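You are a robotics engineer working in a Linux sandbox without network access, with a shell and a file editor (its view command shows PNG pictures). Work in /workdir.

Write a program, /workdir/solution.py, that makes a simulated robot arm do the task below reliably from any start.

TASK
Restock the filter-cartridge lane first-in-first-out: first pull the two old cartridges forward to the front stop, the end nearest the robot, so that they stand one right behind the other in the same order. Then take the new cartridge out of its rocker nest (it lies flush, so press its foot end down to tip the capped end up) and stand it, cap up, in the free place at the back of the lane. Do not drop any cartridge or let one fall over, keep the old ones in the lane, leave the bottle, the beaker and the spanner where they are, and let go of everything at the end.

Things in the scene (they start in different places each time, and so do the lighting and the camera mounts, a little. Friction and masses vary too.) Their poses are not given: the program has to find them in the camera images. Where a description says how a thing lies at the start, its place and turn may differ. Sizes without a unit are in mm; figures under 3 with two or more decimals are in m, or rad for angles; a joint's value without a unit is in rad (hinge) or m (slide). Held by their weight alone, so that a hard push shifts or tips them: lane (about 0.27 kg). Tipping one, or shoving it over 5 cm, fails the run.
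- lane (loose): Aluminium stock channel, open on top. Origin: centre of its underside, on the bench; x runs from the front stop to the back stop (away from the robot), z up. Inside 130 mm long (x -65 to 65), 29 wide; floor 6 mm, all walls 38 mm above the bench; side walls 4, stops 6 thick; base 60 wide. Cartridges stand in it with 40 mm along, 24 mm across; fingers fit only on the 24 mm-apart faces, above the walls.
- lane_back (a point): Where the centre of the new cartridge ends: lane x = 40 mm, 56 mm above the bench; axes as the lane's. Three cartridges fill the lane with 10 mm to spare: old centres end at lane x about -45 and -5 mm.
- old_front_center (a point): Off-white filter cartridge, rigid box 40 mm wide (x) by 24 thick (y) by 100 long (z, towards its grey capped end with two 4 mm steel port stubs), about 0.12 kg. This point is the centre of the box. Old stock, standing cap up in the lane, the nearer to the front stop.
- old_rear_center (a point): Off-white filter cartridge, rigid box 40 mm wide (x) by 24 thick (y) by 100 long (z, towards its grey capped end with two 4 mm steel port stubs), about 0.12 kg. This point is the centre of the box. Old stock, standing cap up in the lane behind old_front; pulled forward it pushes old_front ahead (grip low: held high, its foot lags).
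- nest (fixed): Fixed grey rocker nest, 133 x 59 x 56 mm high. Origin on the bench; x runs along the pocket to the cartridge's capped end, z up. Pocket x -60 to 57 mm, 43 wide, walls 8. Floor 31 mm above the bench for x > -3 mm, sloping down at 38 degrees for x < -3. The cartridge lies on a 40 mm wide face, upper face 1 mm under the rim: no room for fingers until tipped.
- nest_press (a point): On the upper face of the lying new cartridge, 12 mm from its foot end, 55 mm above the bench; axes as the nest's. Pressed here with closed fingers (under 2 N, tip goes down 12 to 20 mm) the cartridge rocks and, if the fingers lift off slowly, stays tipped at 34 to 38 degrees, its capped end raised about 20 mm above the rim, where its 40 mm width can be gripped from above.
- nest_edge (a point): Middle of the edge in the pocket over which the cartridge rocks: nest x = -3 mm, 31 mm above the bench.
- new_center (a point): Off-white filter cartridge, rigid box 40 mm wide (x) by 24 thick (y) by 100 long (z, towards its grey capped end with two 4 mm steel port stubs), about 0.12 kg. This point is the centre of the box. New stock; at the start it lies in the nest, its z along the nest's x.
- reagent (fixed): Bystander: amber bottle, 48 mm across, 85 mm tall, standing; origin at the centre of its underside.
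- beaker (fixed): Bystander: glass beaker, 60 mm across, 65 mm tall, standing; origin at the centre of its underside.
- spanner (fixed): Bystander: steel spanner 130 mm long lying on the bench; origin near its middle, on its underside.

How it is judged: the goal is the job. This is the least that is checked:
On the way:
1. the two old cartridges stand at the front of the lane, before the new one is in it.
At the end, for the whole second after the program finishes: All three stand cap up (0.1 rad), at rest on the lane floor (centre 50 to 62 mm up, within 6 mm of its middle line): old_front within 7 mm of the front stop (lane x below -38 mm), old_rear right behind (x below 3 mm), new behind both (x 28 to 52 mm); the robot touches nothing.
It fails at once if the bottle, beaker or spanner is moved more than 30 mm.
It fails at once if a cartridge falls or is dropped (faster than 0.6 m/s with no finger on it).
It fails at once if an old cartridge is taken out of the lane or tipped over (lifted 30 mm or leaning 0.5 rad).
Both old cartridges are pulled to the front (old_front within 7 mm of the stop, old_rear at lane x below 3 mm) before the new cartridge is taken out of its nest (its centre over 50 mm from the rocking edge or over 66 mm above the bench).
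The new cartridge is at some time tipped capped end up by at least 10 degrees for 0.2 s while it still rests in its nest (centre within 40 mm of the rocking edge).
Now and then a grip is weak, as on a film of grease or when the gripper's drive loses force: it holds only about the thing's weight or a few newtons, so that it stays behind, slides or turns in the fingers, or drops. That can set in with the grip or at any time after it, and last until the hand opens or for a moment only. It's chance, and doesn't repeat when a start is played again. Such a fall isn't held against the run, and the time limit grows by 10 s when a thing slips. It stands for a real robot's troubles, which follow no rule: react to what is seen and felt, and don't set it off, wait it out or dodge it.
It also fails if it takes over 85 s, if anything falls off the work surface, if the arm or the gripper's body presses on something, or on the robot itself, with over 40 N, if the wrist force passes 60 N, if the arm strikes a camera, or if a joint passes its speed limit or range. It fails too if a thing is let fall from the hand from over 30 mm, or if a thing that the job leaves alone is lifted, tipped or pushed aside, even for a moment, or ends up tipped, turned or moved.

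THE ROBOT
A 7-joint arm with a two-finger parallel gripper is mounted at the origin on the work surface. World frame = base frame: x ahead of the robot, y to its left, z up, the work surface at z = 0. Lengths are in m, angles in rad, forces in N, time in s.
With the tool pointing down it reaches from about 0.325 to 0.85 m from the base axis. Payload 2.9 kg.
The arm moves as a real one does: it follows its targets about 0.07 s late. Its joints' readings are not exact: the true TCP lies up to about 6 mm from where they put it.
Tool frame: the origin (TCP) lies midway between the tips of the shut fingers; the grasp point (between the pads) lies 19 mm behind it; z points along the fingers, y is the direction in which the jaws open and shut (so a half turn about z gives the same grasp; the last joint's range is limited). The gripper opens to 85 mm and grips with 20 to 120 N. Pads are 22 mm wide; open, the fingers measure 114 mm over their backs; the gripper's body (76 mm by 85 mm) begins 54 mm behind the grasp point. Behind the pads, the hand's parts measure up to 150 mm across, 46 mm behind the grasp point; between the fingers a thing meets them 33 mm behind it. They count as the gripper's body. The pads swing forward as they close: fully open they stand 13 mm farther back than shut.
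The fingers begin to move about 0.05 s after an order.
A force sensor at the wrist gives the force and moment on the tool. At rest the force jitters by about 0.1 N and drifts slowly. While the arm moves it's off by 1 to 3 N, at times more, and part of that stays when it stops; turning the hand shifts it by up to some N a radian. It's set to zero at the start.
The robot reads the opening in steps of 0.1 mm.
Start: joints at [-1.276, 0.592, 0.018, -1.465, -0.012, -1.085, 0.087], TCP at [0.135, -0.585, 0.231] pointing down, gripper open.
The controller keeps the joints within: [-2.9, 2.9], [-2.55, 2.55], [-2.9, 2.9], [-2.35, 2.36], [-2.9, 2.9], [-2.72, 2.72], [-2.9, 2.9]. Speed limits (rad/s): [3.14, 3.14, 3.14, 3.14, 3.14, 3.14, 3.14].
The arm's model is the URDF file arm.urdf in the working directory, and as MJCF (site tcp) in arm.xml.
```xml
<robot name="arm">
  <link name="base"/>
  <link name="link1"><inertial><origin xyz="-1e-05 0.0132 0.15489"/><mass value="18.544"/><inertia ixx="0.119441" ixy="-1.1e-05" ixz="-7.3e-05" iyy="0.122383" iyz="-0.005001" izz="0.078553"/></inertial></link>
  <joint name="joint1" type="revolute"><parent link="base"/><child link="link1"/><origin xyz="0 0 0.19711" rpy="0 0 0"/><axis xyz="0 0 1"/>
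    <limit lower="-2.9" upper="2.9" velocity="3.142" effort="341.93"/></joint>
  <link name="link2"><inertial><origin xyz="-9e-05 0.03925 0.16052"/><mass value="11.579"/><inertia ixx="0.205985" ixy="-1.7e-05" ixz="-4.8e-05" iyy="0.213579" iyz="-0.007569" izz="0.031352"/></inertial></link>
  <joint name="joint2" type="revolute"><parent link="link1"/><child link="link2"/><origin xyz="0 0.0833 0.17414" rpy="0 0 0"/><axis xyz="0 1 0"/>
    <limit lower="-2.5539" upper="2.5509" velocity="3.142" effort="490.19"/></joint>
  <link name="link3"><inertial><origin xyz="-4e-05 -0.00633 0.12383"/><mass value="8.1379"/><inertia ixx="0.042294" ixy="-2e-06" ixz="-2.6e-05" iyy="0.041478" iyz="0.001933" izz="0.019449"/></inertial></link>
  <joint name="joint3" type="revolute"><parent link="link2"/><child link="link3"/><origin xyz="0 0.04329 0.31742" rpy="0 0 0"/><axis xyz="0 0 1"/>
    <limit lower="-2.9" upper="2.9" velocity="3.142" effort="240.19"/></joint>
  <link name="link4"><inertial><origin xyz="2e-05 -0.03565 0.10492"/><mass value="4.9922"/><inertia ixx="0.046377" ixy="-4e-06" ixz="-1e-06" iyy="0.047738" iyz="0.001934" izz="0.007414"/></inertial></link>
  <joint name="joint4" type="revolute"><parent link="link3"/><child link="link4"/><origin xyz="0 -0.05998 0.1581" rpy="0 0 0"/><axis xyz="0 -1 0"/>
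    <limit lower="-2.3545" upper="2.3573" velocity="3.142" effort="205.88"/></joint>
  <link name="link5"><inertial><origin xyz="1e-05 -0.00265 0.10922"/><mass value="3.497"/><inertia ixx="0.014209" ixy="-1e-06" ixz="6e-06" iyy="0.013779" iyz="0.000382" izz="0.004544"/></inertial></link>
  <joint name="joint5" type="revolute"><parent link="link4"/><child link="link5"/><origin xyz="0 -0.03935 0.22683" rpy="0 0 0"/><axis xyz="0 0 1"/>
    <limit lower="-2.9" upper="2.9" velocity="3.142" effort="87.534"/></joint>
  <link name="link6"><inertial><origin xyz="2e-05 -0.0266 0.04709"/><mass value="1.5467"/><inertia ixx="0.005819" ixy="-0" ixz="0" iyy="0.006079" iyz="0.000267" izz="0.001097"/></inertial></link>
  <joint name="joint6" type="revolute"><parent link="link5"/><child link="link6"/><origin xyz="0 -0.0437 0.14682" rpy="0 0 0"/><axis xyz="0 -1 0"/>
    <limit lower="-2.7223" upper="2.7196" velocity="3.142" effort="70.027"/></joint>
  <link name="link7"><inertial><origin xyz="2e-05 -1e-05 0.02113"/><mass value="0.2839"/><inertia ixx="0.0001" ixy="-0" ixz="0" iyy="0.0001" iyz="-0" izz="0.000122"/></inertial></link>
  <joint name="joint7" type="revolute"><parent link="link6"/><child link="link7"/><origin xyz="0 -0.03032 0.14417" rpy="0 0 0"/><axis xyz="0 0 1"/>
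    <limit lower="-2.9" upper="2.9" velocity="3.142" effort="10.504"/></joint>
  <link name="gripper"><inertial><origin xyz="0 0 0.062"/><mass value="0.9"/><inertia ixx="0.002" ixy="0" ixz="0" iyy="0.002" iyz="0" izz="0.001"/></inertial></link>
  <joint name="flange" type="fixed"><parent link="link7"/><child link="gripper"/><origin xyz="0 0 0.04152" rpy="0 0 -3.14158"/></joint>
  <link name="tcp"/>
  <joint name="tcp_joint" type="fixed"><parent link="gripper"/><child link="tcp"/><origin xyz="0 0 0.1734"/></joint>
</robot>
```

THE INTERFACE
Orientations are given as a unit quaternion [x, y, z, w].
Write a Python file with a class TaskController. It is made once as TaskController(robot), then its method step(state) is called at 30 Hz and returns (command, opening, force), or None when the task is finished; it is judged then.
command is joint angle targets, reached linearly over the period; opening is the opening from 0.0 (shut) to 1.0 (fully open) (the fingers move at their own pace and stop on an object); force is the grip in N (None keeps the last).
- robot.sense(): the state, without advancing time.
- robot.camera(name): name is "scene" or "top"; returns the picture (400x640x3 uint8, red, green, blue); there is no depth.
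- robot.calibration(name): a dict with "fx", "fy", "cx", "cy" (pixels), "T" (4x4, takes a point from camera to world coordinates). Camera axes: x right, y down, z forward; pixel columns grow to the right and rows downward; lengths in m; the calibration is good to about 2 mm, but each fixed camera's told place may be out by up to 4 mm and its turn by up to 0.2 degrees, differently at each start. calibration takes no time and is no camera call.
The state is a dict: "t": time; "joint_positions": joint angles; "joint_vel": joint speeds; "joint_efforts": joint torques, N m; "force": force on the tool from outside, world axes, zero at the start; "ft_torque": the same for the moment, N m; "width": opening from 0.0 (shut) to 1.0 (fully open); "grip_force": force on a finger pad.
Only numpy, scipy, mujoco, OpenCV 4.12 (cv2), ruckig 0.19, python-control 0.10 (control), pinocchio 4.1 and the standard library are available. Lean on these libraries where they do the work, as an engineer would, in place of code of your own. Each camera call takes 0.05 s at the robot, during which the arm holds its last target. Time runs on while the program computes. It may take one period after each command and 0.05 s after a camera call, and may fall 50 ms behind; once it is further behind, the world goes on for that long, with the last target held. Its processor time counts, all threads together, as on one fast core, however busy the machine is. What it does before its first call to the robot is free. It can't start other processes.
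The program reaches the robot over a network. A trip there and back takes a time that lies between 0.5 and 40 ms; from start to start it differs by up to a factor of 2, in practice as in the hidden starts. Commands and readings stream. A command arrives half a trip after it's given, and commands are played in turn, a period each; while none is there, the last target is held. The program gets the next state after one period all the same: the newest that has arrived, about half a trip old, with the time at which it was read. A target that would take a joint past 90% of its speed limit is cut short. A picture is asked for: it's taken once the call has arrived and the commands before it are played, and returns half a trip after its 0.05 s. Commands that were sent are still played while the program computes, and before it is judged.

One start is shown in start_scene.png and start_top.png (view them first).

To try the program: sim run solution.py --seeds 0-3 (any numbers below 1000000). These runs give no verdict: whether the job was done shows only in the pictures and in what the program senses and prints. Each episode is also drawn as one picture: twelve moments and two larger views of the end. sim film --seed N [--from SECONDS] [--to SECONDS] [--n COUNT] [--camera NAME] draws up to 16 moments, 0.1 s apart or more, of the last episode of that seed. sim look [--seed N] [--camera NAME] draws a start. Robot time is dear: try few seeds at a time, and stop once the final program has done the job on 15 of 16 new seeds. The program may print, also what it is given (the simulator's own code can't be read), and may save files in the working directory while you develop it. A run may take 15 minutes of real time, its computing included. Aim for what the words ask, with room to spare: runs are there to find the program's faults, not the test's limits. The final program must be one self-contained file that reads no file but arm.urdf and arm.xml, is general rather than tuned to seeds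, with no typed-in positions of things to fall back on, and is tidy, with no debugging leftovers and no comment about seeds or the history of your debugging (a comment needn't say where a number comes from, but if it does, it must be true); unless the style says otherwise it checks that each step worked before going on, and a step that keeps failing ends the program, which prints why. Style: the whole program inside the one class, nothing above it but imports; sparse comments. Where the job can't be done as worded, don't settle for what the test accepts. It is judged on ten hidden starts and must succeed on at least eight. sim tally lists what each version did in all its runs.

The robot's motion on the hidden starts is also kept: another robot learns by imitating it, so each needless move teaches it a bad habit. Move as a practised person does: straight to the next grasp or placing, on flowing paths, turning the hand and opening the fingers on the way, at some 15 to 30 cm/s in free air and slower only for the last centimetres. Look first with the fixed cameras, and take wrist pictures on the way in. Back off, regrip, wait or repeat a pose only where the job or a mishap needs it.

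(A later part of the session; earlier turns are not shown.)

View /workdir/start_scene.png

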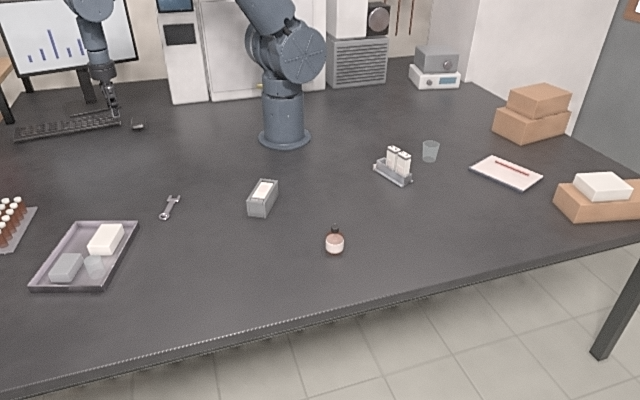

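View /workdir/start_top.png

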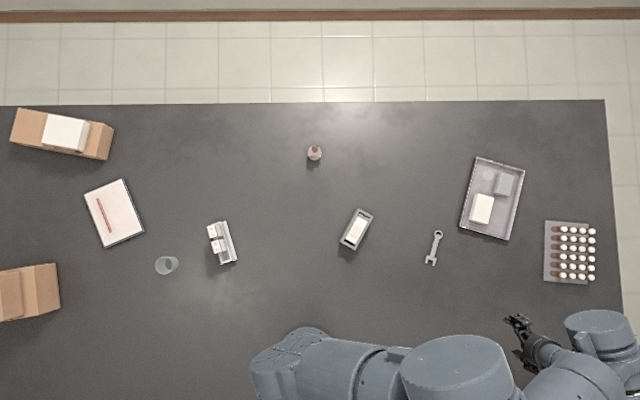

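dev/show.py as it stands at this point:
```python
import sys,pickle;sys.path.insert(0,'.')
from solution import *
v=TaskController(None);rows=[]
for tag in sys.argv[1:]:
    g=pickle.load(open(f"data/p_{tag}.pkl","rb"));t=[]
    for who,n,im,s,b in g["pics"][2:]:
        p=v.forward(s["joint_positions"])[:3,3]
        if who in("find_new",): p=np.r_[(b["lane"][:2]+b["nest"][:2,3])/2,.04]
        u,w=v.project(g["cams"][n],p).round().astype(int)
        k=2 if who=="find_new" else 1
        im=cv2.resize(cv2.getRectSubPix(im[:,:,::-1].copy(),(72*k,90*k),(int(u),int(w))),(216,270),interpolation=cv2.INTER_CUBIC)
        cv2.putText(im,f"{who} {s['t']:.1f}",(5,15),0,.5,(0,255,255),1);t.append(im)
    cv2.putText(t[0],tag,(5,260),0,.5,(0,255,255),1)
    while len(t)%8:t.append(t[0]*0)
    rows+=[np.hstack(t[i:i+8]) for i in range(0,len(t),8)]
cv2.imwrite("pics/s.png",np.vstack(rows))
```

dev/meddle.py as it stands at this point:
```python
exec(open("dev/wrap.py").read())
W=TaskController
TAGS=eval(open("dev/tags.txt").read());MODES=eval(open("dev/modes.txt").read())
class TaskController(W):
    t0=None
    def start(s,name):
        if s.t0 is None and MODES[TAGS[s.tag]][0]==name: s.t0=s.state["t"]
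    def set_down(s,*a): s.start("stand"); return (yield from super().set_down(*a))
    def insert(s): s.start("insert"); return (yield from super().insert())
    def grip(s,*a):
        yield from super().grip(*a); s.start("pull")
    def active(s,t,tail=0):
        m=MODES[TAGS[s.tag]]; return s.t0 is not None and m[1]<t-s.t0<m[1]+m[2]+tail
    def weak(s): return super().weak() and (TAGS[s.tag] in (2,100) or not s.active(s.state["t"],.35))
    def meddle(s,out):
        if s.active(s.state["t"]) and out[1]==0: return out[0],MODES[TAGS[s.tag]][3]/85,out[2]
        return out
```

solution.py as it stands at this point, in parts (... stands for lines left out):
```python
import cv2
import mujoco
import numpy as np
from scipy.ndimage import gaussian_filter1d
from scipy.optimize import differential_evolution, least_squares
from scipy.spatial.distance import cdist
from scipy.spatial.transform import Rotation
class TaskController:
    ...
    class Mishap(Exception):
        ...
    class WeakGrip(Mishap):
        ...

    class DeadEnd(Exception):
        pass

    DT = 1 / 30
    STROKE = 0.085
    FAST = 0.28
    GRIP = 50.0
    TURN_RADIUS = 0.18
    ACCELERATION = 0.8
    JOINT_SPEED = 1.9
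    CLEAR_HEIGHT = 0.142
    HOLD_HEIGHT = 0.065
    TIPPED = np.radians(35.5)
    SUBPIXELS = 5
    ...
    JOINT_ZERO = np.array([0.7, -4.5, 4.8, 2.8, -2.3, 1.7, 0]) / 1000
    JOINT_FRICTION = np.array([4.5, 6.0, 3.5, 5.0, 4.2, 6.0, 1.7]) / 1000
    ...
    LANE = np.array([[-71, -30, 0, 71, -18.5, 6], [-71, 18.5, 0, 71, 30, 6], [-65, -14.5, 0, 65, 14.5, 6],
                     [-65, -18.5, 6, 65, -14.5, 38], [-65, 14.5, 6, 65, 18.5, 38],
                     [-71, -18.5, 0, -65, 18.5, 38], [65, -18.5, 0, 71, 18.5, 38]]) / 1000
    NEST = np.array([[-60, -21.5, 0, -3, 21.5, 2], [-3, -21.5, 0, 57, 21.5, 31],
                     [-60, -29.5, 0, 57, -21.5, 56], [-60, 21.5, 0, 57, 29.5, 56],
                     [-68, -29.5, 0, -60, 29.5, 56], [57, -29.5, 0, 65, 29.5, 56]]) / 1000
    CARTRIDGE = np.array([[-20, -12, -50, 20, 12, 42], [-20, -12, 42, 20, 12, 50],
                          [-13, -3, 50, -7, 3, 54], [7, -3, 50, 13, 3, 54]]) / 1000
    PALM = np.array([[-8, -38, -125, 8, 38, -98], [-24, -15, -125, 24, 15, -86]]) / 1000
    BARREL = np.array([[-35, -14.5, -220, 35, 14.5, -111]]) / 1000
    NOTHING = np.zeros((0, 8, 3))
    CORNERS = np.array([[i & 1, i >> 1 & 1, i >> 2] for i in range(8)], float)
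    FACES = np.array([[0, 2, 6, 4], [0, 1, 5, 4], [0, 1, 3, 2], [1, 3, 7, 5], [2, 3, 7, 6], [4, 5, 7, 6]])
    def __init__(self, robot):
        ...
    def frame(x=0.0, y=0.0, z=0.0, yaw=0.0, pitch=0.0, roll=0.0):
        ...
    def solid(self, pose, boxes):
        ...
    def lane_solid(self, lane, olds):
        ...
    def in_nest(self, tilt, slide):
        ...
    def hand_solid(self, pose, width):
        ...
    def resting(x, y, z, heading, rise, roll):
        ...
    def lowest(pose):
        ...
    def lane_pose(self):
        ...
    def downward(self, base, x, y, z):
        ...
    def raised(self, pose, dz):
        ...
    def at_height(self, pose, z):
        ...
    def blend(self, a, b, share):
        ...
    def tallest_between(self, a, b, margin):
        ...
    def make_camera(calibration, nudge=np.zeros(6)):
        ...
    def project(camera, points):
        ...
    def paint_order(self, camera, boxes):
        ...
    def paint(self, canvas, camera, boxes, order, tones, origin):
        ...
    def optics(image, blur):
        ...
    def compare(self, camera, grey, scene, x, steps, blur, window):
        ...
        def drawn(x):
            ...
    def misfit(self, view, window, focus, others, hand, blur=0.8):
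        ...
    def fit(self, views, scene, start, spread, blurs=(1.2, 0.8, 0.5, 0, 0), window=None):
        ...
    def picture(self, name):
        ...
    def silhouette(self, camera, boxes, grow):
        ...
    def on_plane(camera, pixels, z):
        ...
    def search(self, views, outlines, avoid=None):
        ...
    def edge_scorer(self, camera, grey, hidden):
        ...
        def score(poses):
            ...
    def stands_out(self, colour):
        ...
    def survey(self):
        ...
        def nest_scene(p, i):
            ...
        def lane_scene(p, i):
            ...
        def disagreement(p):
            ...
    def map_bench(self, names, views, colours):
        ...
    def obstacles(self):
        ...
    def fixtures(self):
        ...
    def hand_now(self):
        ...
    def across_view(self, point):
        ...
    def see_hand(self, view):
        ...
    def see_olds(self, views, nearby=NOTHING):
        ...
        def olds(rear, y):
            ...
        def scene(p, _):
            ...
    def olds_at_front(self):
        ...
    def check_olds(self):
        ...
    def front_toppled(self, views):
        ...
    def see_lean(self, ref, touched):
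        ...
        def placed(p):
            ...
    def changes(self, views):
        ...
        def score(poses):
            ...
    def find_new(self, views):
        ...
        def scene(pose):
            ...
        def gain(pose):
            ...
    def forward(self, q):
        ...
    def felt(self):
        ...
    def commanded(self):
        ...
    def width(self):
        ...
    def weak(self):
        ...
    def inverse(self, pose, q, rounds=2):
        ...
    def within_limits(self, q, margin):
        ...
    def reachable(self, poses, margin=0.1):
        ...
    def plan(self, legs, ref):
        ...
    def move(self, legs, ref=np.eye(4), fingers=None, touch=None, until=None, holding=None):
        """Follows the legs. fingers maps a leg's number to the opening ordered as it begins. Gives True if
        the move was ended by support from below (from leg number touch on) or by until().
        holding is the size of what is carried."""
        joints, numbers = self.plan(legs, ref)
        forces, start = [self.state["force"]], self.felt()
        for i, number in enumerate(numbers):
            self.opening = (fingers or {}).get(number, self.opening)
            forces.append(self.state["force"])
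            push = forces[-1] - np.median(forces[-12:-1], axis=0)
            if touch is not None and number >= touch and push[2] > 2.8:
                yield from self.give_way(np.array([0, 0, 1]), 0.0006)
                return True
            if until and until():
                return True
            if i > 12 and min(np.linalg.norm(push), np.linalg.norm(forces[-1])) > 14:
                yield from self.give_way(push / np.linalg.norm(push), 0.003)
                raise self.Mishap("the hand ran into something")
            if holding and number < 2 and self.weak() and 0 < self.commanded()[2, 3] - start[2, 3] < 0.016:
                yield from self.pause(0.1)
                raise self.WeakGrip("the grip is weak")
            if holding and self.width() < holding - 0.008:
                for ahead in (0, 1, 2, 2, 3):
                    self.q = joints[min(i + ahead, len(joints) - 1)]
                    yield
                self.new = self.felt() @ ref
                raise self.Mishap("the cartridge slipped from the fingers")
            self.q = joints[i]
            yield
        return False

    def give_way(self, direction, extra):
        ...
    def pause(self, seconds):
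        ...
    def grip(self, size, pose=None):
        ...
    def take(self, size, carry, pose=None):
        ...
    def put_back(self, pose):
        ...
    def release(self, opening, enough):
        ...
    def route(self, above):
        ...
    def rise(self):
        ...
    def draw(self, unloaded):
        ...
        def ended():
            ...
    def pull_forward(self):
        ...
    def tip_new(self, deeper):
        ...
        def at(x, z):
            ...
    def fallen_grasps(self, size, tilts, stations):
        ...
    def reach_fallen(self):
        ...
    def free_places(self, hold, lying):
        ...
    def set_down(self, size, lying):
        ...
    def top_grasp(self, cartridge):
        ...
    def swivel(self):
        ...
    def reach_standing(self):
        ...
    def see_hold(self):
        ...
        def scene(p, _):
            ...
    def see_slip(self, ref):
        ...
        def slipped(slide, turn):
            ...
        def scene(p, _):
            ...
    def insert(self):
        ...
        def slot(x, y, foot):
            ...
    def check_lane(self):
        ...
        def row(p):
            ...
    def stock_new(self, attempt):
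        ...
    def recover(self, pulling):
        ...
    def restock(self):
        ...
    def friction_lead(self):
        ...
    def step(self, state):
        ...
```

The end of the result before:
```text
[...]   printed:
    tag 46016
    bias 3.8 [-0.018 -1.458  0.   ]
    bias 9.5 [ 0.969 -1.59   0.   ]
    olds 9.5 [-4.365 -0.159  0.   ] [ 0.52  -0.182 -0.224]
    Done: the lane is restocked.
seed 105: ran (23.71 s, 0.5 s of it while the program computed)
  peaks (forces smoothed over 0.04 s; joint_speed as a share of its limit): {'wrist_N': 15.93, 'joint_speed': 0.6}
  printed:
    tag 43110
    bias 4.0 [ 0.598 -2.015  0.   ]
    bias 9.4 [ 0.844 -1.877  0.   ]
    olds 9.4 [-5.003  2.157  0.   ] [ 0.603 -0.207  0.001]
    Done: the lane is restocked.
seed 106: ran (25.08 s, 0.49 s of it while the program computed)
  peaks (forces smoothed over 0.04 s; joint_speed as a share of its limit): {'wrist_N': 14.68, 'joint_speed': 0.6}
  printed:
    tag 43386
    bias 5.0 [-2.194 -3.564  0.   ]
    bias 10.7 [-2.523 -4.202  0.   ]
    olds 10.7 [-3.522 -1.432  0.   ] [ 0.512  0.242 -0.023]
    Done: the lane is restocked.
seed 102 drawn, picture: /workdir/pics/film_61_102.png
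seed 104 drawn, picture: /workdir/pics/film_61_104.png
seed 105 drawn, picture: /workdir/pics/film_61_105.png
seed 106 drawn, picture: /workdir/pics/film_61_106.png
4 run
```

```bash
cd /workdir && cat > /tmp/e.py <<'E'
exec(open('dev/ed.py').read())
rep('''        forces, start = [self.state["force"]], self.felt()
''','''        forces, start, eased = [self.state["force"]], self.felt(), False
''')
rep('''            self.q = joints[i]
            yield
        return False
''','''            eased = eased or holding and self.weak()
            if eased and not self.weak() and number >= touch and legs[number][1] > self.CAREFUL:
                # The cartridge may have slid down in the fingers and would land early.
                slowly = [(pose, min(speed, self.CAREFUL), radius) for pose, speed, radius in legs[number:]]
                return (yield from self.move(slowly, ref, touch=0, holding=holding))
            self.q = joints[i]
            yield
        return False
''')
rep("    GRIP = 50.0","    CAREFUL = 0.018\n    GRIP = 50.0")
save()
E
python /tmp/e.py
python - <<'E'
import pickle,glob,numpy as np
for f in sorted(glob.glob("/workdir/data/p_*.pkl")):
    g=pickle.load(open(f,"rb"));t0=None;ev=[];on=False
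    for s,q,o in g["s"]:
        if o>0.01: t0=None;on=False;continue
        if t0 is None and s["grip_force"]>40 and s["width"]>.2: t0=s["t"]
        if t0 and s["grip_force"]<40 and not on: ev.append((round(s["t"],1),round(s["t"]-t0,2)));on=True
    print(f[-9:],ev)
E
echo '{2:("insert",1.0,.1,24.3),0:("stand",1.6,.1,40.1)}' > dev/modes.txt
sed -i 's/TAGS\[s.tag\] in (2,100)/True/' dev/meddle.py; sim run dev/meddle.py --seeds 0,2; python dev/show.py 44207 43672
```

View /workdir/pics/s.png

```text
42434.pkl []
42704.pkl []
42769.pkl [(12.1, 0.27), (13.3, 0.07)]
43110.pkl []
43386.pkl []
43516.pkl [(20.5, 2.34)]
43596.pkl [(18.2, 0.27), (19.6, 0.24)]
43672.pkl [(5.3, 0.03), (20.3, 0.98)]
44207.pkl [(5.1, 0.23)]
44998.pkl [(5.8, 0.27), (15.8, 0.23)]
45303.pkl []
45800.pkl []
46016.pkl []
46401.pkl []
seed 0: ran (43.62 s, 2.22 s of it while the program computed)
  peaks (forces smoothed over 0.04 s; joint_speed as a share of its limit): {'wrist_N': 11.22, 'joint_speed': 0.6}
  printed:
    tag 44207
    bias 4.3 [ 0.718 -3.316  0.   ]
    bias 9.7 [ 1.234 -1.549  0.   ]
    olds 9.7 [-5.351  1.254  0.   ] [ 0.659 -0.079 -0.295]
    Mishap at 14.0 s: the cartridge slipped from the fingers.
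    olds 16.6 [-3.421  0.885  0.   ] [ 0.658 -0.078 -0.295]
    olds 16.6 [-3.467  1.139  0.   ] [ 0.658 -0.078 -0.295]
    limit 0.1 [ 0.468  0.269  0.087 -2.271 -0.044 -0.317 -0.06 ] [ 0.468  0.269  0.087 -2.271 -0.044 -0.317 -0.06 ]
    limit 0.1 [ 0.73   0.342  0.061 -2.351 -0.948 -0.503 -0.12 ] [ 0.73   0.342  0.061 -2.351 -0.948 -0.503 -0.12 ]
    limit 0.1 [ 0.469  0.263  0.087 -2.28  -0.042 -0.314 -0.061] [ 0.469  0.263  0.087 -2.28  -0.042 -0.314 -0.061]
    limit 0.1 [ 0.732  0.337  0.06  -2.36  -0.953 -0.5   -0.112] [ 0.732  0.337  0.06  -2.36  -0.953 -0.5   -0.112]
    limit 0.1 [ 0.468  0.275  0.088 -2.262 -0.045 -0.321 -0.059] [ 0.468  0.275  0.088 -2.262 -0.045 -0.321 -0.059]
    limit 0.1 [ 0.728  0.347  0.061 -2.341 -0.942 -0.506 -0.128] [ 0.728  0.347  0.061 -2.341 -0.942 -0.506 -0.128]
    limit 0.1 [-0.569  0.774  0.247 -2.176  2.033 -0.315 -2.937] [-0.569  0.774  0.247 -2.176  2.033 -0.315 -2.937]
    limit 0.1 [ 0.662  0.332  0.088 -2.271 -0.649 -0.519 -0.481] [ 0.662  0.332  0.088 -2.271 -0.649 -0.519 -0.481]
    limit 0.1 [ 0.311  0.284  0.121 -2.299  0.126 -0.182 -0.321] [ 0.311  0.284  0.121 -2.299  0.126 -0.182 -0.321]
    limit 0.1 [ 0.726  0.353  0.062 -2.331 -0.937 -0.508 -0.136] [ 0.726  0.353  0.062 -2.331 -0.937 -0.508 -0.136]
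    limit 0.1 [ 0.193  0.304  0.118 -2.258  0.224 -0.247 -0.504] [ 0.193  0.304  0.118 -2.258  0.224 -0.247 -0.504]
    limit 0.1 [ 0.664  0.326  0.087 -2.281 -0.653 -0.515 -0.476] [ 0.664  0.326  0.087 -2.281 -0.653 -0.515 -0.476]
    limit 0.1 [-0.554  0.775  0.258 -2.158  2.027 -0.298 -2.909] [-0.554  0.775  0.258 -2.158  2.027 -0.298 -2.909]
    limit 0.1 [ 0.66   0.337  0.089 -2.261 -0.646 -0.522 -0.487] [ 0.66   0.337  0.089 -2.261 -0.646 -0.522 -0.487]
    limit 0.1 [-0.541  0.776  0.269 -2.139  2.018 -0.28  -2.881] [-0.541  0.776  0.269 -2.139  2.018 -0.28  -2.881]
    limit 0.1 [ 0.556  0.34   0.028 -2.394 -1.118 -0.323 -0.514] [ 0.556  0.34   0.028 -2.394 -1.118 -0.323 -0.514]
    bias 20.8 [ 0.763 -2.291  0.   ]
    bias 29.2 [ 0.872 -4.574  0.   ]
    Done: the lane is restocked.
seed 2: ran (33.21 s, 2.11 s of it while the program computed)
  peaks (forces smoothed over 0.04 s; joint_speed as a share of its limit): {'wrist_N': 10.62, 'joint_speed': 0.6}
  printed:
    tag 43672
    bias 4.0 [ 1.616 -1.754  0.   ]
    bias 9.5 [ 2.146 -1.721  0.   ]
    olds 9.5 [-5.687  1.13   0.   ] [ 0.565 -0.093 -0.247]
    Weak grip at 12.7 s; gripping again.
    Mishap at 21.0 s: the cartridge slipped from the fingers.
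    olds 23.1 [-3.314  1.202  0.   ] [ 0.563 -0.092 -0.247]
    olds 23.1 [-3.036  1.095  0.   ] [ 0.562 -0.092 -0.247]
    bias 27.4 [ 2.952 -1.924  0.   ]
    Done: the lane is restocked.
seed 0 drawn, picture: /workdir/pics/film_63_0.png
seed 2 drawn, picture: /workdir/pics/film_63_2.png
2 run
```

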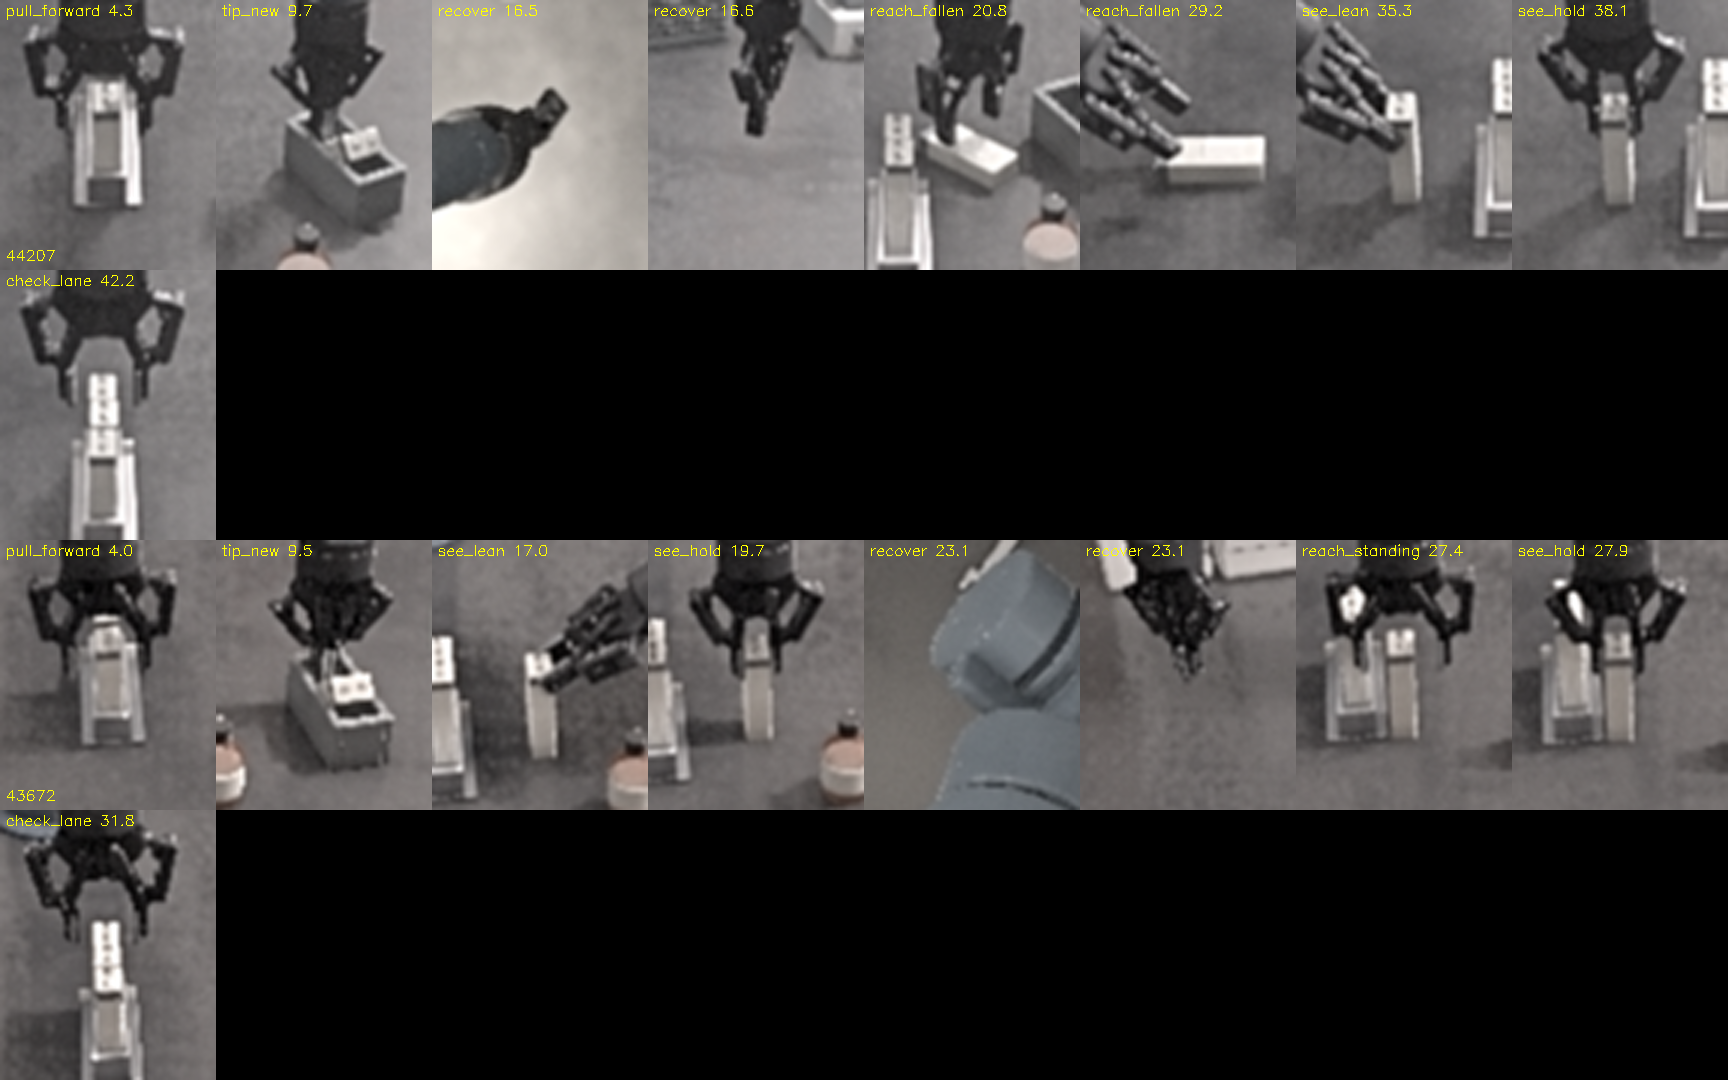

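```bash
cd /workdir && echo '{2:("insert",1.0,.07,23.97),0:("stand",1.6,.07,39.9)}' > dev/modes.txt; sed -i '/def within_limits/,$d' dev/wrap.py; sim run dev/meddle.py --seeds 0,2; python dev/show.py 44207 43672; cat solution.py | sed -n 415,480p; sed -n 640,760p solution.py; sed -n '1040,$p' solution.py
```

View /workdir/pics/s.png

```text
seed 0: ran (27.65 s, 0.49 s of it while the program computed)
  peaks (forces smoothed over 0.04 s; joint_speed as a share of its limit): {'wrist_N': 7.04, 'joint_speed': 0.6}
  printed:
    tag 44207
    bias 4.3 [ 0.803 -3.286  0.   ]
    bias 9.7 [ 1.291 -1.623  0.   ]
    olds 9.7 [-5.04   1.449  0.   ] [ 0.659 -0.079 -0.295]
    Done: the lane is restocked.
seed 2: ran (24.61 s, 0.61 s of it while the program computed)
  peaks (forces smoothed over 0.04 s; joint_speed as a share of its limit): {'wrist_N': 15.39, 'joint_speed': 0.6}
  printed:
    tag 43672
    bias 4.0 [ 1.64  -1.761  0.   ]
    bias 9.5 [ 2.318 -1.616  0.   ]
    olds 9.5 [-5.185  1.137  0.   ] [ 0.565 -0.093 -0.247]
    Done: the lane is restocked.
seed 0 drawn, picture: /workdir/pics/film_65_0.png
seed 2 drawn, picture: /workdir/pics/film_65_2.png
2 run
    def hand_now(self):
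        return self.hand_solid(self.felt(), self.width())

    def across_view(self, point):
        across = np.cross(point - self.cameras["scene"]["eye"], [0, 0, 1])
        return across / np.linalg.norm(across)

    def see_hand(self, view):
        """Corrects the offset between the joints' hand and the camera's; it shows best across the line of sight."""
        things, hand = np.concatenate([self.fixtures(), self.solid(self.new, self.CARTRIDGE)]), self.hand_now()
        shift, _ = self.fit([view], lambda p, _: (self.NOTHING, things, hand + p),
                            np.zeros(3), [0.004, 0.004, 0], (1.5, 1.0, 0.5, 0), hand[:12])
        across = self.across_view(self.felt()[:3, 3])
        self.bias += 0.35 * shift + 0.65 * (shift @ across) * across

    def see_olds(self, views, nearby=NOTHING):
        """Finds the lane and the old cartridges anywhere along it; the rear one can only have pushed the front one."""
        nest, hand = np.concatenate([self.solid(self.nest, self.NEST), nearby]), self.hand_now()

        def olds(rear, y):
            return np.array([[min(rear - 0.04, self.front_was), y / 2, 0], [rear, y, 0]])

        def scene(p, _):
            return self.lane_solid(p[:3], olds(*p[3:])), nest, hand

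        window = self.solid(self.lane_pose(), np.array([[-0.071, -0.03, 0, 0.071, 0.03, 0.11]]))
        shifts, spread, blurs = [0], [0.002, 0.002, 0], (1.2, 0.8, 0.5, 0)
        if len(views) > 1:
            shifts, spread, blurs = [0, -0.008, -0.016], [0.01, 0.01, 0.1], (1.5, 1.2) + blurs
        trials = [np.r_[self.lane[:2] + shift * self.lane_pose()[:2, 0], self.lane[2], rear, 0]
                  for shift in shifts for rear in np.arange(-0.005, 0.046, 0.01)]
        start = min(trials, key=lambda p: sum(self.misfit(view, window, *scene(p, 0)) for view in views))
        p, _ = self.fit(views, scene, start, spread + [0.004, 0.001], blurs)
        self.lane, self.olds = np.r_[p[:2], p[2] if abs(p[2] - self.lane[2]) > 0.03 else self.lane[2]], olds(*p[3:])

    def olds_at_front(self):
        return self.olds[1, 0] < 0

    def check_olds(self):
        if not self.olds_at_front():
            raise self.Mishap("the old cartridges are not seen at the front stop")

    def front_toppled(self, views):
        nest, hand = self.solid(self.nest, self.NEST), self.hand_now()
        window = self.solid(self.lane_pose(), np.array([[-0.11, -0.03, 0, 0.071, 0.03, 0.11]]))
        rows = [self.olds] + [[[-0.054, 0, -lean], self.olds[1]] for lean in (0.42, 0.6)]
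        misfits = [sum(self.misfit(view, window, self.lane_solid(self.lane, row), nest, hand) for view in views)
                   for row in rows]
        return min(misfits[1:]) < 0.9 * misfits[0]

    def see_lean(self, ref, touched):
        """Pose of the held cartridge, meant to be upright on the bench, that may have turned about the jaw axis."""
        view, things = self.picture("scene"), self.fixtures()
        tool, hand = self.felt(), self.hand_now()
        turns, dx, dz = np.mgrid[-1:1:51j, -0.006:0.006:5j, -0.003:0.012:6j].reshape(3, -1)
        slips = np.tile(np.eye(4), (len(turns), 1, 1))
        slips[:, :3, :3] = Rotation.from_euler("y", turns[:, None]).as_matrix()
        slips[:, 0, 3], slips[:, 2, 3] = dx, dz - 0.008
        poses = tool @ slips @ self.frame(z=0.008) @ ref
        hidden = self.silhouette(view[0], hand, 2) | self.silhouette(view[0], things, 1)
        scores = self.edge_scorer(*view, hidden)(poses)
        best = scores.argmax()
        turned = abs(turns[best]) > 0.1 and scores[best] > 1.25 * scores[np.abs(turns) < 0.1].max()
        guess = poses[best] if turned else tool @ ref

        def placed(p):
        points = np.column_stack([np.interp(ticks, times, p) for p in path.T])
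        targets = np.tile(np.eye(4), (len(ticks), 1, 1))
        targets[:, :3, 3] = points[:, :3]
        targets[:, :3, :3] = (Rotation.from_rotvec(points[:, 3:] / self.TURN_RADIUS) * origin).as_matrix()
        joints = [self.q]
        for target in targets[1:] @ np.linalg.inv(ref):
            joints.append(self.inverse(target, joints[-1]))
        joints = np.array(joints)
        if not self.within_limits(joints, 0.02):
            raise self.Mishap("a move lies out of the arm's reach")

        slowed = np.r_[0, np.cumsum(np.maximum(self.DT, np.abs(np.diff(joints, axis=0)).max(1) / self.JOINT_SPEED))]
        clock = np.arange(0, slowed[-1] + 2.5 * self.DT, self.DT)
        joints = np.column_stack([np.interp(clock, slowed, j) for j in joints.T])
        joints = gaussian_filter1d(joints, 1.3, 0, mode="nearest", radius=2)
        return joints, leg[np.searchsorted(times, np.interp(clock, slowed, ticks)).clip(0, len(leg) - 1)]

    def move(self, legs, ref=np.eye(4), fingers=None, touch=None, until=None, holding=None):
        """Follows the legs. fingers maps a leg's number to the opening ordered as it begins. Gives True if
        the move was ended by support from below (from leg number touch on) or by until().
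        holding is the size of what is carried."""
        joints, numbers = self.plan(legs, ref)
        forces, start, eased = [self.state["force"]], self.felt(), False
        for i, number in enumerate(numbers):
            self.opening = (fingers or {}).get(number, self.opening)
            forces.append(self.state["force"])
            push = forces[-1] - np.median(forces[-12:-1], axis=0)
            if touch is not None and number >= touch and push[2] > 2.8:
                yield from self.give_way(np.array([0, 0, 1]), 0.0006)
                return True
            if until and until():
                return True
            if i > 12 and min(np.linalg.norm(push), np.linalg.norm(forces[-1])) > 14:
                yield from self.give_way(push / np.linalg.norm(push), 0.003)
                raise self.Mishap("the hand ran into something")
            if holding and number < 2 and self.weak() and 0 < self.commanded()[2, 3] - start[2, 3] < 0.016:
                yield from self.pause(0.1)
                raise self.WeakGrip("the grip is weak")
            if holding and self.width() < holding - 0.008:
                for ahead in (0, 1, 2, 2, 3):
                    self.q = joints[min(i + ahead, len(joints) - 1)]
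                    yield
                self.new = self.felt() @ ref
                raise self.Mishap("the cartridge slipped from the fingers")
            eased = eased or holding and self.weak()
            if eased and not self.weak() and number >= touch and legs[number][1] > self.CAREFUL:
                # The cartridge may have slid down in the fingers and would land early.
                slowly = [(pose, min(speed, self.CAREFUL), radius) for pose, speed, radius in legs[number:]]
                return (yield from self.move(slowly, ref, touch=0, holding=holding))
            self.q = joints[i]
            yield
        return False

    def give_way(self, direction, extra):
        """Takes back the part of the command that the hand has not yet followed into a contact."""
        pose = self.commanded()
        pose[:3, 3] += direction * ((self.felt() - pose)[:3, 3] @ direction + extra)
        self.q = self.inverse(pose, self.q)
        yield from self.pause(0.07)

    def pause(self, seconds):
        for _ in range(round(seconds / self.DT)):
            yield

    def grip(self, size, pose=None):
        """Closes gently on a thing of that size, once the hand has settled on pose."""
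        start, goal = self.q, self.q if pose is None else self.inverse(pose, self.q, 3)
        settled, stalled = False, 0
        for tick in range(1, 60):
            self.q = start + (goal - start) * (0.5 - 0.5 * np.cos(np.pi * min(tick / 6, 1)))
            settled = settled or tick > 16 or np.linalg.norm((self.felt() - self.forward(goal))[:3, 3]) < 0.0015
            self.opening = max(0.0 if settled else size + 0.007, min(self.opening - 0.07 * self.DT, size + 0.016))
            yield
            stalled += self.opening < size - 0.012
            if self.state["grip_force"] > 0.8 * self.GRIP or stalled > 8:
                break
        self.opening = 0.0
        if abs(self.width() - size) > 0.004:
            raise self.Mishap("the fingers did not close on the cartridge")

    def take(self, size, carry, pose=None):
        """Grips the new cartridge and does carry(). After a mishap, what is still held is put back;
        a grip that was weak at lift-off is then renewed."""
        for _ in range(3):
            yield from self.grip(size, pose)
            gripped = self.q
            try:
                return (yield from carry())
            except self.Mishap as reason:
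                pose = self.forward(gripped)
                if abs(self.width() - size) < 0.003:
                    yield from self.put_back(pose)
                if not isinstance(reason, self.WeakGrip):
                    raise
            print(f"Weak grip at {self.state['t']:.1f} s; gripping again.")
            yield from self.release(size + 0.024, size + 0.016)
            yield from self.move([(pose, 0.05, 0)], touch=0)
        raise self.Mishap("the grip stays weak")

    def put_back(self, pose):
        here, legs = self.commanded(), []
        if np.linalg.norm((here - pose)[:3, 3]) > 0.025:
            height = max(here[2, 3] + 0.01, pose[2, 3] + 0.07)
            legs = [(self.at_height(here, height), 0.1, 0.01), (self.at_height(pose, height), 0.2, 0.02),
                    (self.raised(pose, 0.02), 0.1, 0)]
        yield from self.move(legs + [(pose, 0.012, 0)], touch=len(legs))

    def release(self, opening, enough):
        self.opening = opening
        for _ in range(20):
            yield
            if self.width() > enough:
                break

    def route(self, above):
        """Legs from wherever the hand is, over everything on the bench, to the pose above."""
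        here, legs = self.commanded(), []
        if here[2, 3] < self.CLEAR_HEIGHT - 0.01:
            here = self.at_height(here, self.CLEAR_HEIGHT)
            legs.append((here, self.FAST, 0.03))
        middle = self.blend(here, above, 0.5)
            return np.array([[p[2] - 0.04, 0, 0], [p[2], p[3], 0], [p[4], p[5], 0]])

        p, _ = self.fit([view], lambda p, _: (self.lane_solid([*p[:2], self.lane[2]], row(p)), nest, hand),
                        np.r_[self.lane[:2], self.olds[1, :2], 0.04, 0], [0.002, 0.002] + [0.003, 0.001] * 2)
        full, short = (self.lane_solid([*p[:2], self.lane[2]], row(p)[:count]) for count in (3, 2))
        seen = self.misfit(view, full, full, nest, hand) < 0.9 * self.misfit(view, full, short, nest, hand)
        return seen and 0.028 < p[4] < 0.052

    def stock_new(self, attempt):
        """Takes the new cartridge from wherever it is into the lane; True once it is seen there."""
        in_lane, in_nest = (np.linalg.solve(base, self.new) for base in (self.lane_pose(), self.nest))
        upright = self.new[2, 2] > 0.97
        if not (upright and abs(in_lane[0, 3] - 0.04) < 0.02 and abs(in_lane[1, 3]) < 0.01):
            if upright:
                grasp = yield from self.reach_standing()
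            else:
                if np.linalg.norm(in_nest[:3, 3] - [0, 0, 0.043]) < 0.012 and abs(in_nest[2, 2]) < 0.12:
                    yield from self.tip_new(min(0.0015 * attempt, 0.003))
                    size, lying = 0.04, False
                else:
                    size, lying = yield from self.reach_fallen()
                yield from self.take(size, lambda: self.set_down(size, lying))
                if self.new[2, 2] < 0.5:
                    yield from self.release(size + 0.022, size + 0.014)
                    return False
                grasp = yield from self.swivel()
            yield from self.take(0.024, self.insert, grasp)
            yield from self.release(0.05, 0.034)
            yield from self.rise()
        if not self.check_lane():
            raise self.Mishap("the new cartridge is not seen in the lane")
        return True

    def recover(self, pulling):
        """Opens the hand, swings out of the top camera's way and takes stock with both cameras."""
        if self.width() > 0.015 or pulling:
            opening = np.clip(self.width() + 0.025, 0.054 * pulling, self.STROKE)
            yield from self.release(opening, opening - 0.01)
        x, y = self.lane[:2] if pulling else self.new[:2, 3]
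        bearing = np.arctan2(y, x)
        aside = self.downward(self.frame(yaw=bearing + np.copysign(0.65, bearing)), 0.46, 0, 0.2)
        yield from self.move(self.route(aside))
        views = [self.picture(name) for name in self.empty]
        self.see_olds(views)
        if not pulling:
            self.new = self.find_new(views)
        elif self.front_toppled(views):
            raise self.DeadEnd("the front cartridge has tipped onto the stop")

    def restock(self):
        self.survey()
        stocked, mishaps = False, 0
        for _ in range(10):
            pulling = not self.olds_at_front()
            if stocked and not pulling:
                print("Done: the lane is restocked.")
                return
            try:
                if pulling:
                    yield from self.pull_forward()
                else:
                    stocked = yield from self.stock_new(mishaps)
            except self.Mishap as reason:
                print(f"Mishap at {self.state['t']:.1f} s: {reason}.")
                mishaps += 1
                if mishaps > 4:
                    raise
                yield from self.recover(pulling)
        raise self.Mishap("the job does not come to an end")

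    def friction_lead(self):
        """Offset that takes up each joint's friction as it changes direction. It fades in slow
        motion, where the arm's own servo takes over."""
        change, self.last_q = self.q - self.last_q, self.q
        self.heading = np.clip(self.heading + change / 0.0008, -1, 1)
        lead = self.JOINT_FRICTION * self.heading - self.absorbed
        if np.abs(change).max() < 0.3 * self.DT:
            self.absorbed += lead * self.DT / 0.25
        return lead

    def step(self, state):
        self.state = state
        if self.q is None:
            self.q = self.last_q = np.array(state["joint_positions"])
        try:
            next(self.job)
        except StopIteration:
            return None
        except (self.Mishap, self.DeadEnd) as reason:
            print(f"Giving up: {reason}.")
            return None
        return self.q + self.friction_lead(), self.opening / self.STROKE, self.GRIP
```

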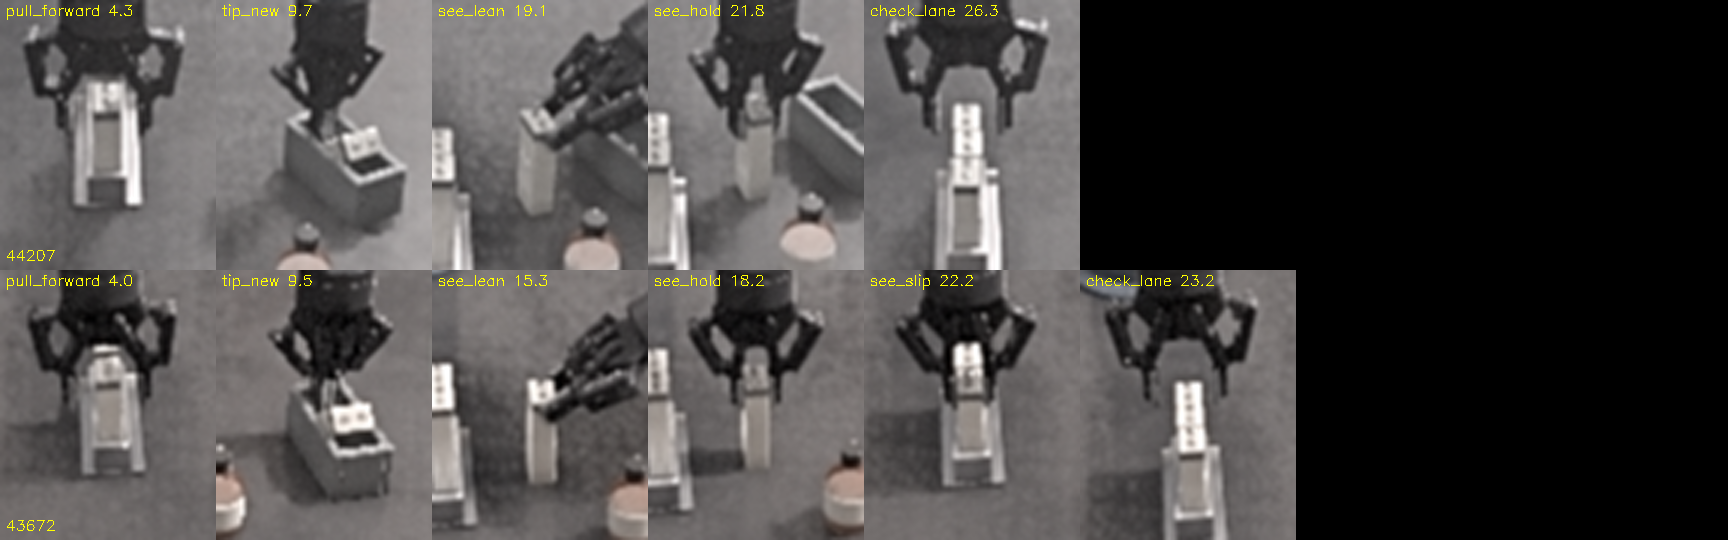

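```bash
cd /workdir && md5sum solution.py && cat > dev/ends.py <<'E'
import sys,glob,cv2,numpy as np,os
T=[]
for k in sys.argv[1:]:
    f=max(glob.glob(f"pics/film_*_{k}.png"),key=os.path.getmtime);a=cv2.imread(f)
    c=cv2.resize(a[810:1010,790:1070],None,fx=2.6,fy=2.6,interpolation=cv2.INTER_CUBIC)
    s=cv2.resize(a[67:167,95:235],(c.shape[1]//3,c.shape[0]//3),interpolation=cv2.INTER_CUBIC)
    c[-s.shape[0]:,-s.shape[1]:]=s
    cv2.putText(c,k,(5,25),0,.9,(0,255,255),2);T.append(c)
cv2.imwrite("pics/ends.png",np.vstack([np.hstack(T[i:i+2]) for i in range(0,len(T),2)]))
E
sim run solution.py --seeds 200-203; python dev/ends.py 200 201 202 203
```

View /workdir/pics/ends.png

```text
83441f96527b36a3572627390aecc1d2  solution.py
seed 200: ran (23.14 s, 0.42 s of it while the program computed)
  peaks (forces smoothed over 0.04 s; joint_speed as a share of its limit): {'wrist_N': 14.44, 'joint_speed': 0.6}
  printed:
    Done: the lane is restocked.
seed 201: ran (24.07 s, 0.43 s of it while the program computed)
  peaks (forces smoothed over 0.04 s; joint_speed as a share of its limit): {'wrist_N': 10.85, 'joint_speed': 0.6}
  printed:
    Done: the lane is restocked.
seed 202: ran (32.67 s, 0.79 s of it while the program computed)
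  peaks (forces smoothed over 0.04 s; joint_speed as a share of its limit): {'wrist_N': 12.86, 'joint_speed': 0.6}
  printed:
    Weak grip at 5.4 s; gripping again.
    Mishap at 7.7 s: the old cartridges are not seen at the front stop.
    Done: the lane is restocked.
seed 203: ran (23.79 s, 0.49 s of it while the program computed)
  peaks (forces smoothed over 0.04 s; joint_speed as a share of its limit): {'wrist_N': 12.02, 'joint_speed': 0.6}
  printed:
    Done: the lane is restocked.
seed 200 drawn, picture: /workdir/pics/film_69_200.png
seed 201 drawn, picture: /workdir/pics/film_69_201.png
seed 202 drawn, picture: /workdir/pics/film_69_202.png
seed 203 drawn, picture: /workdir/pics/film_69_203.png
4 run
```

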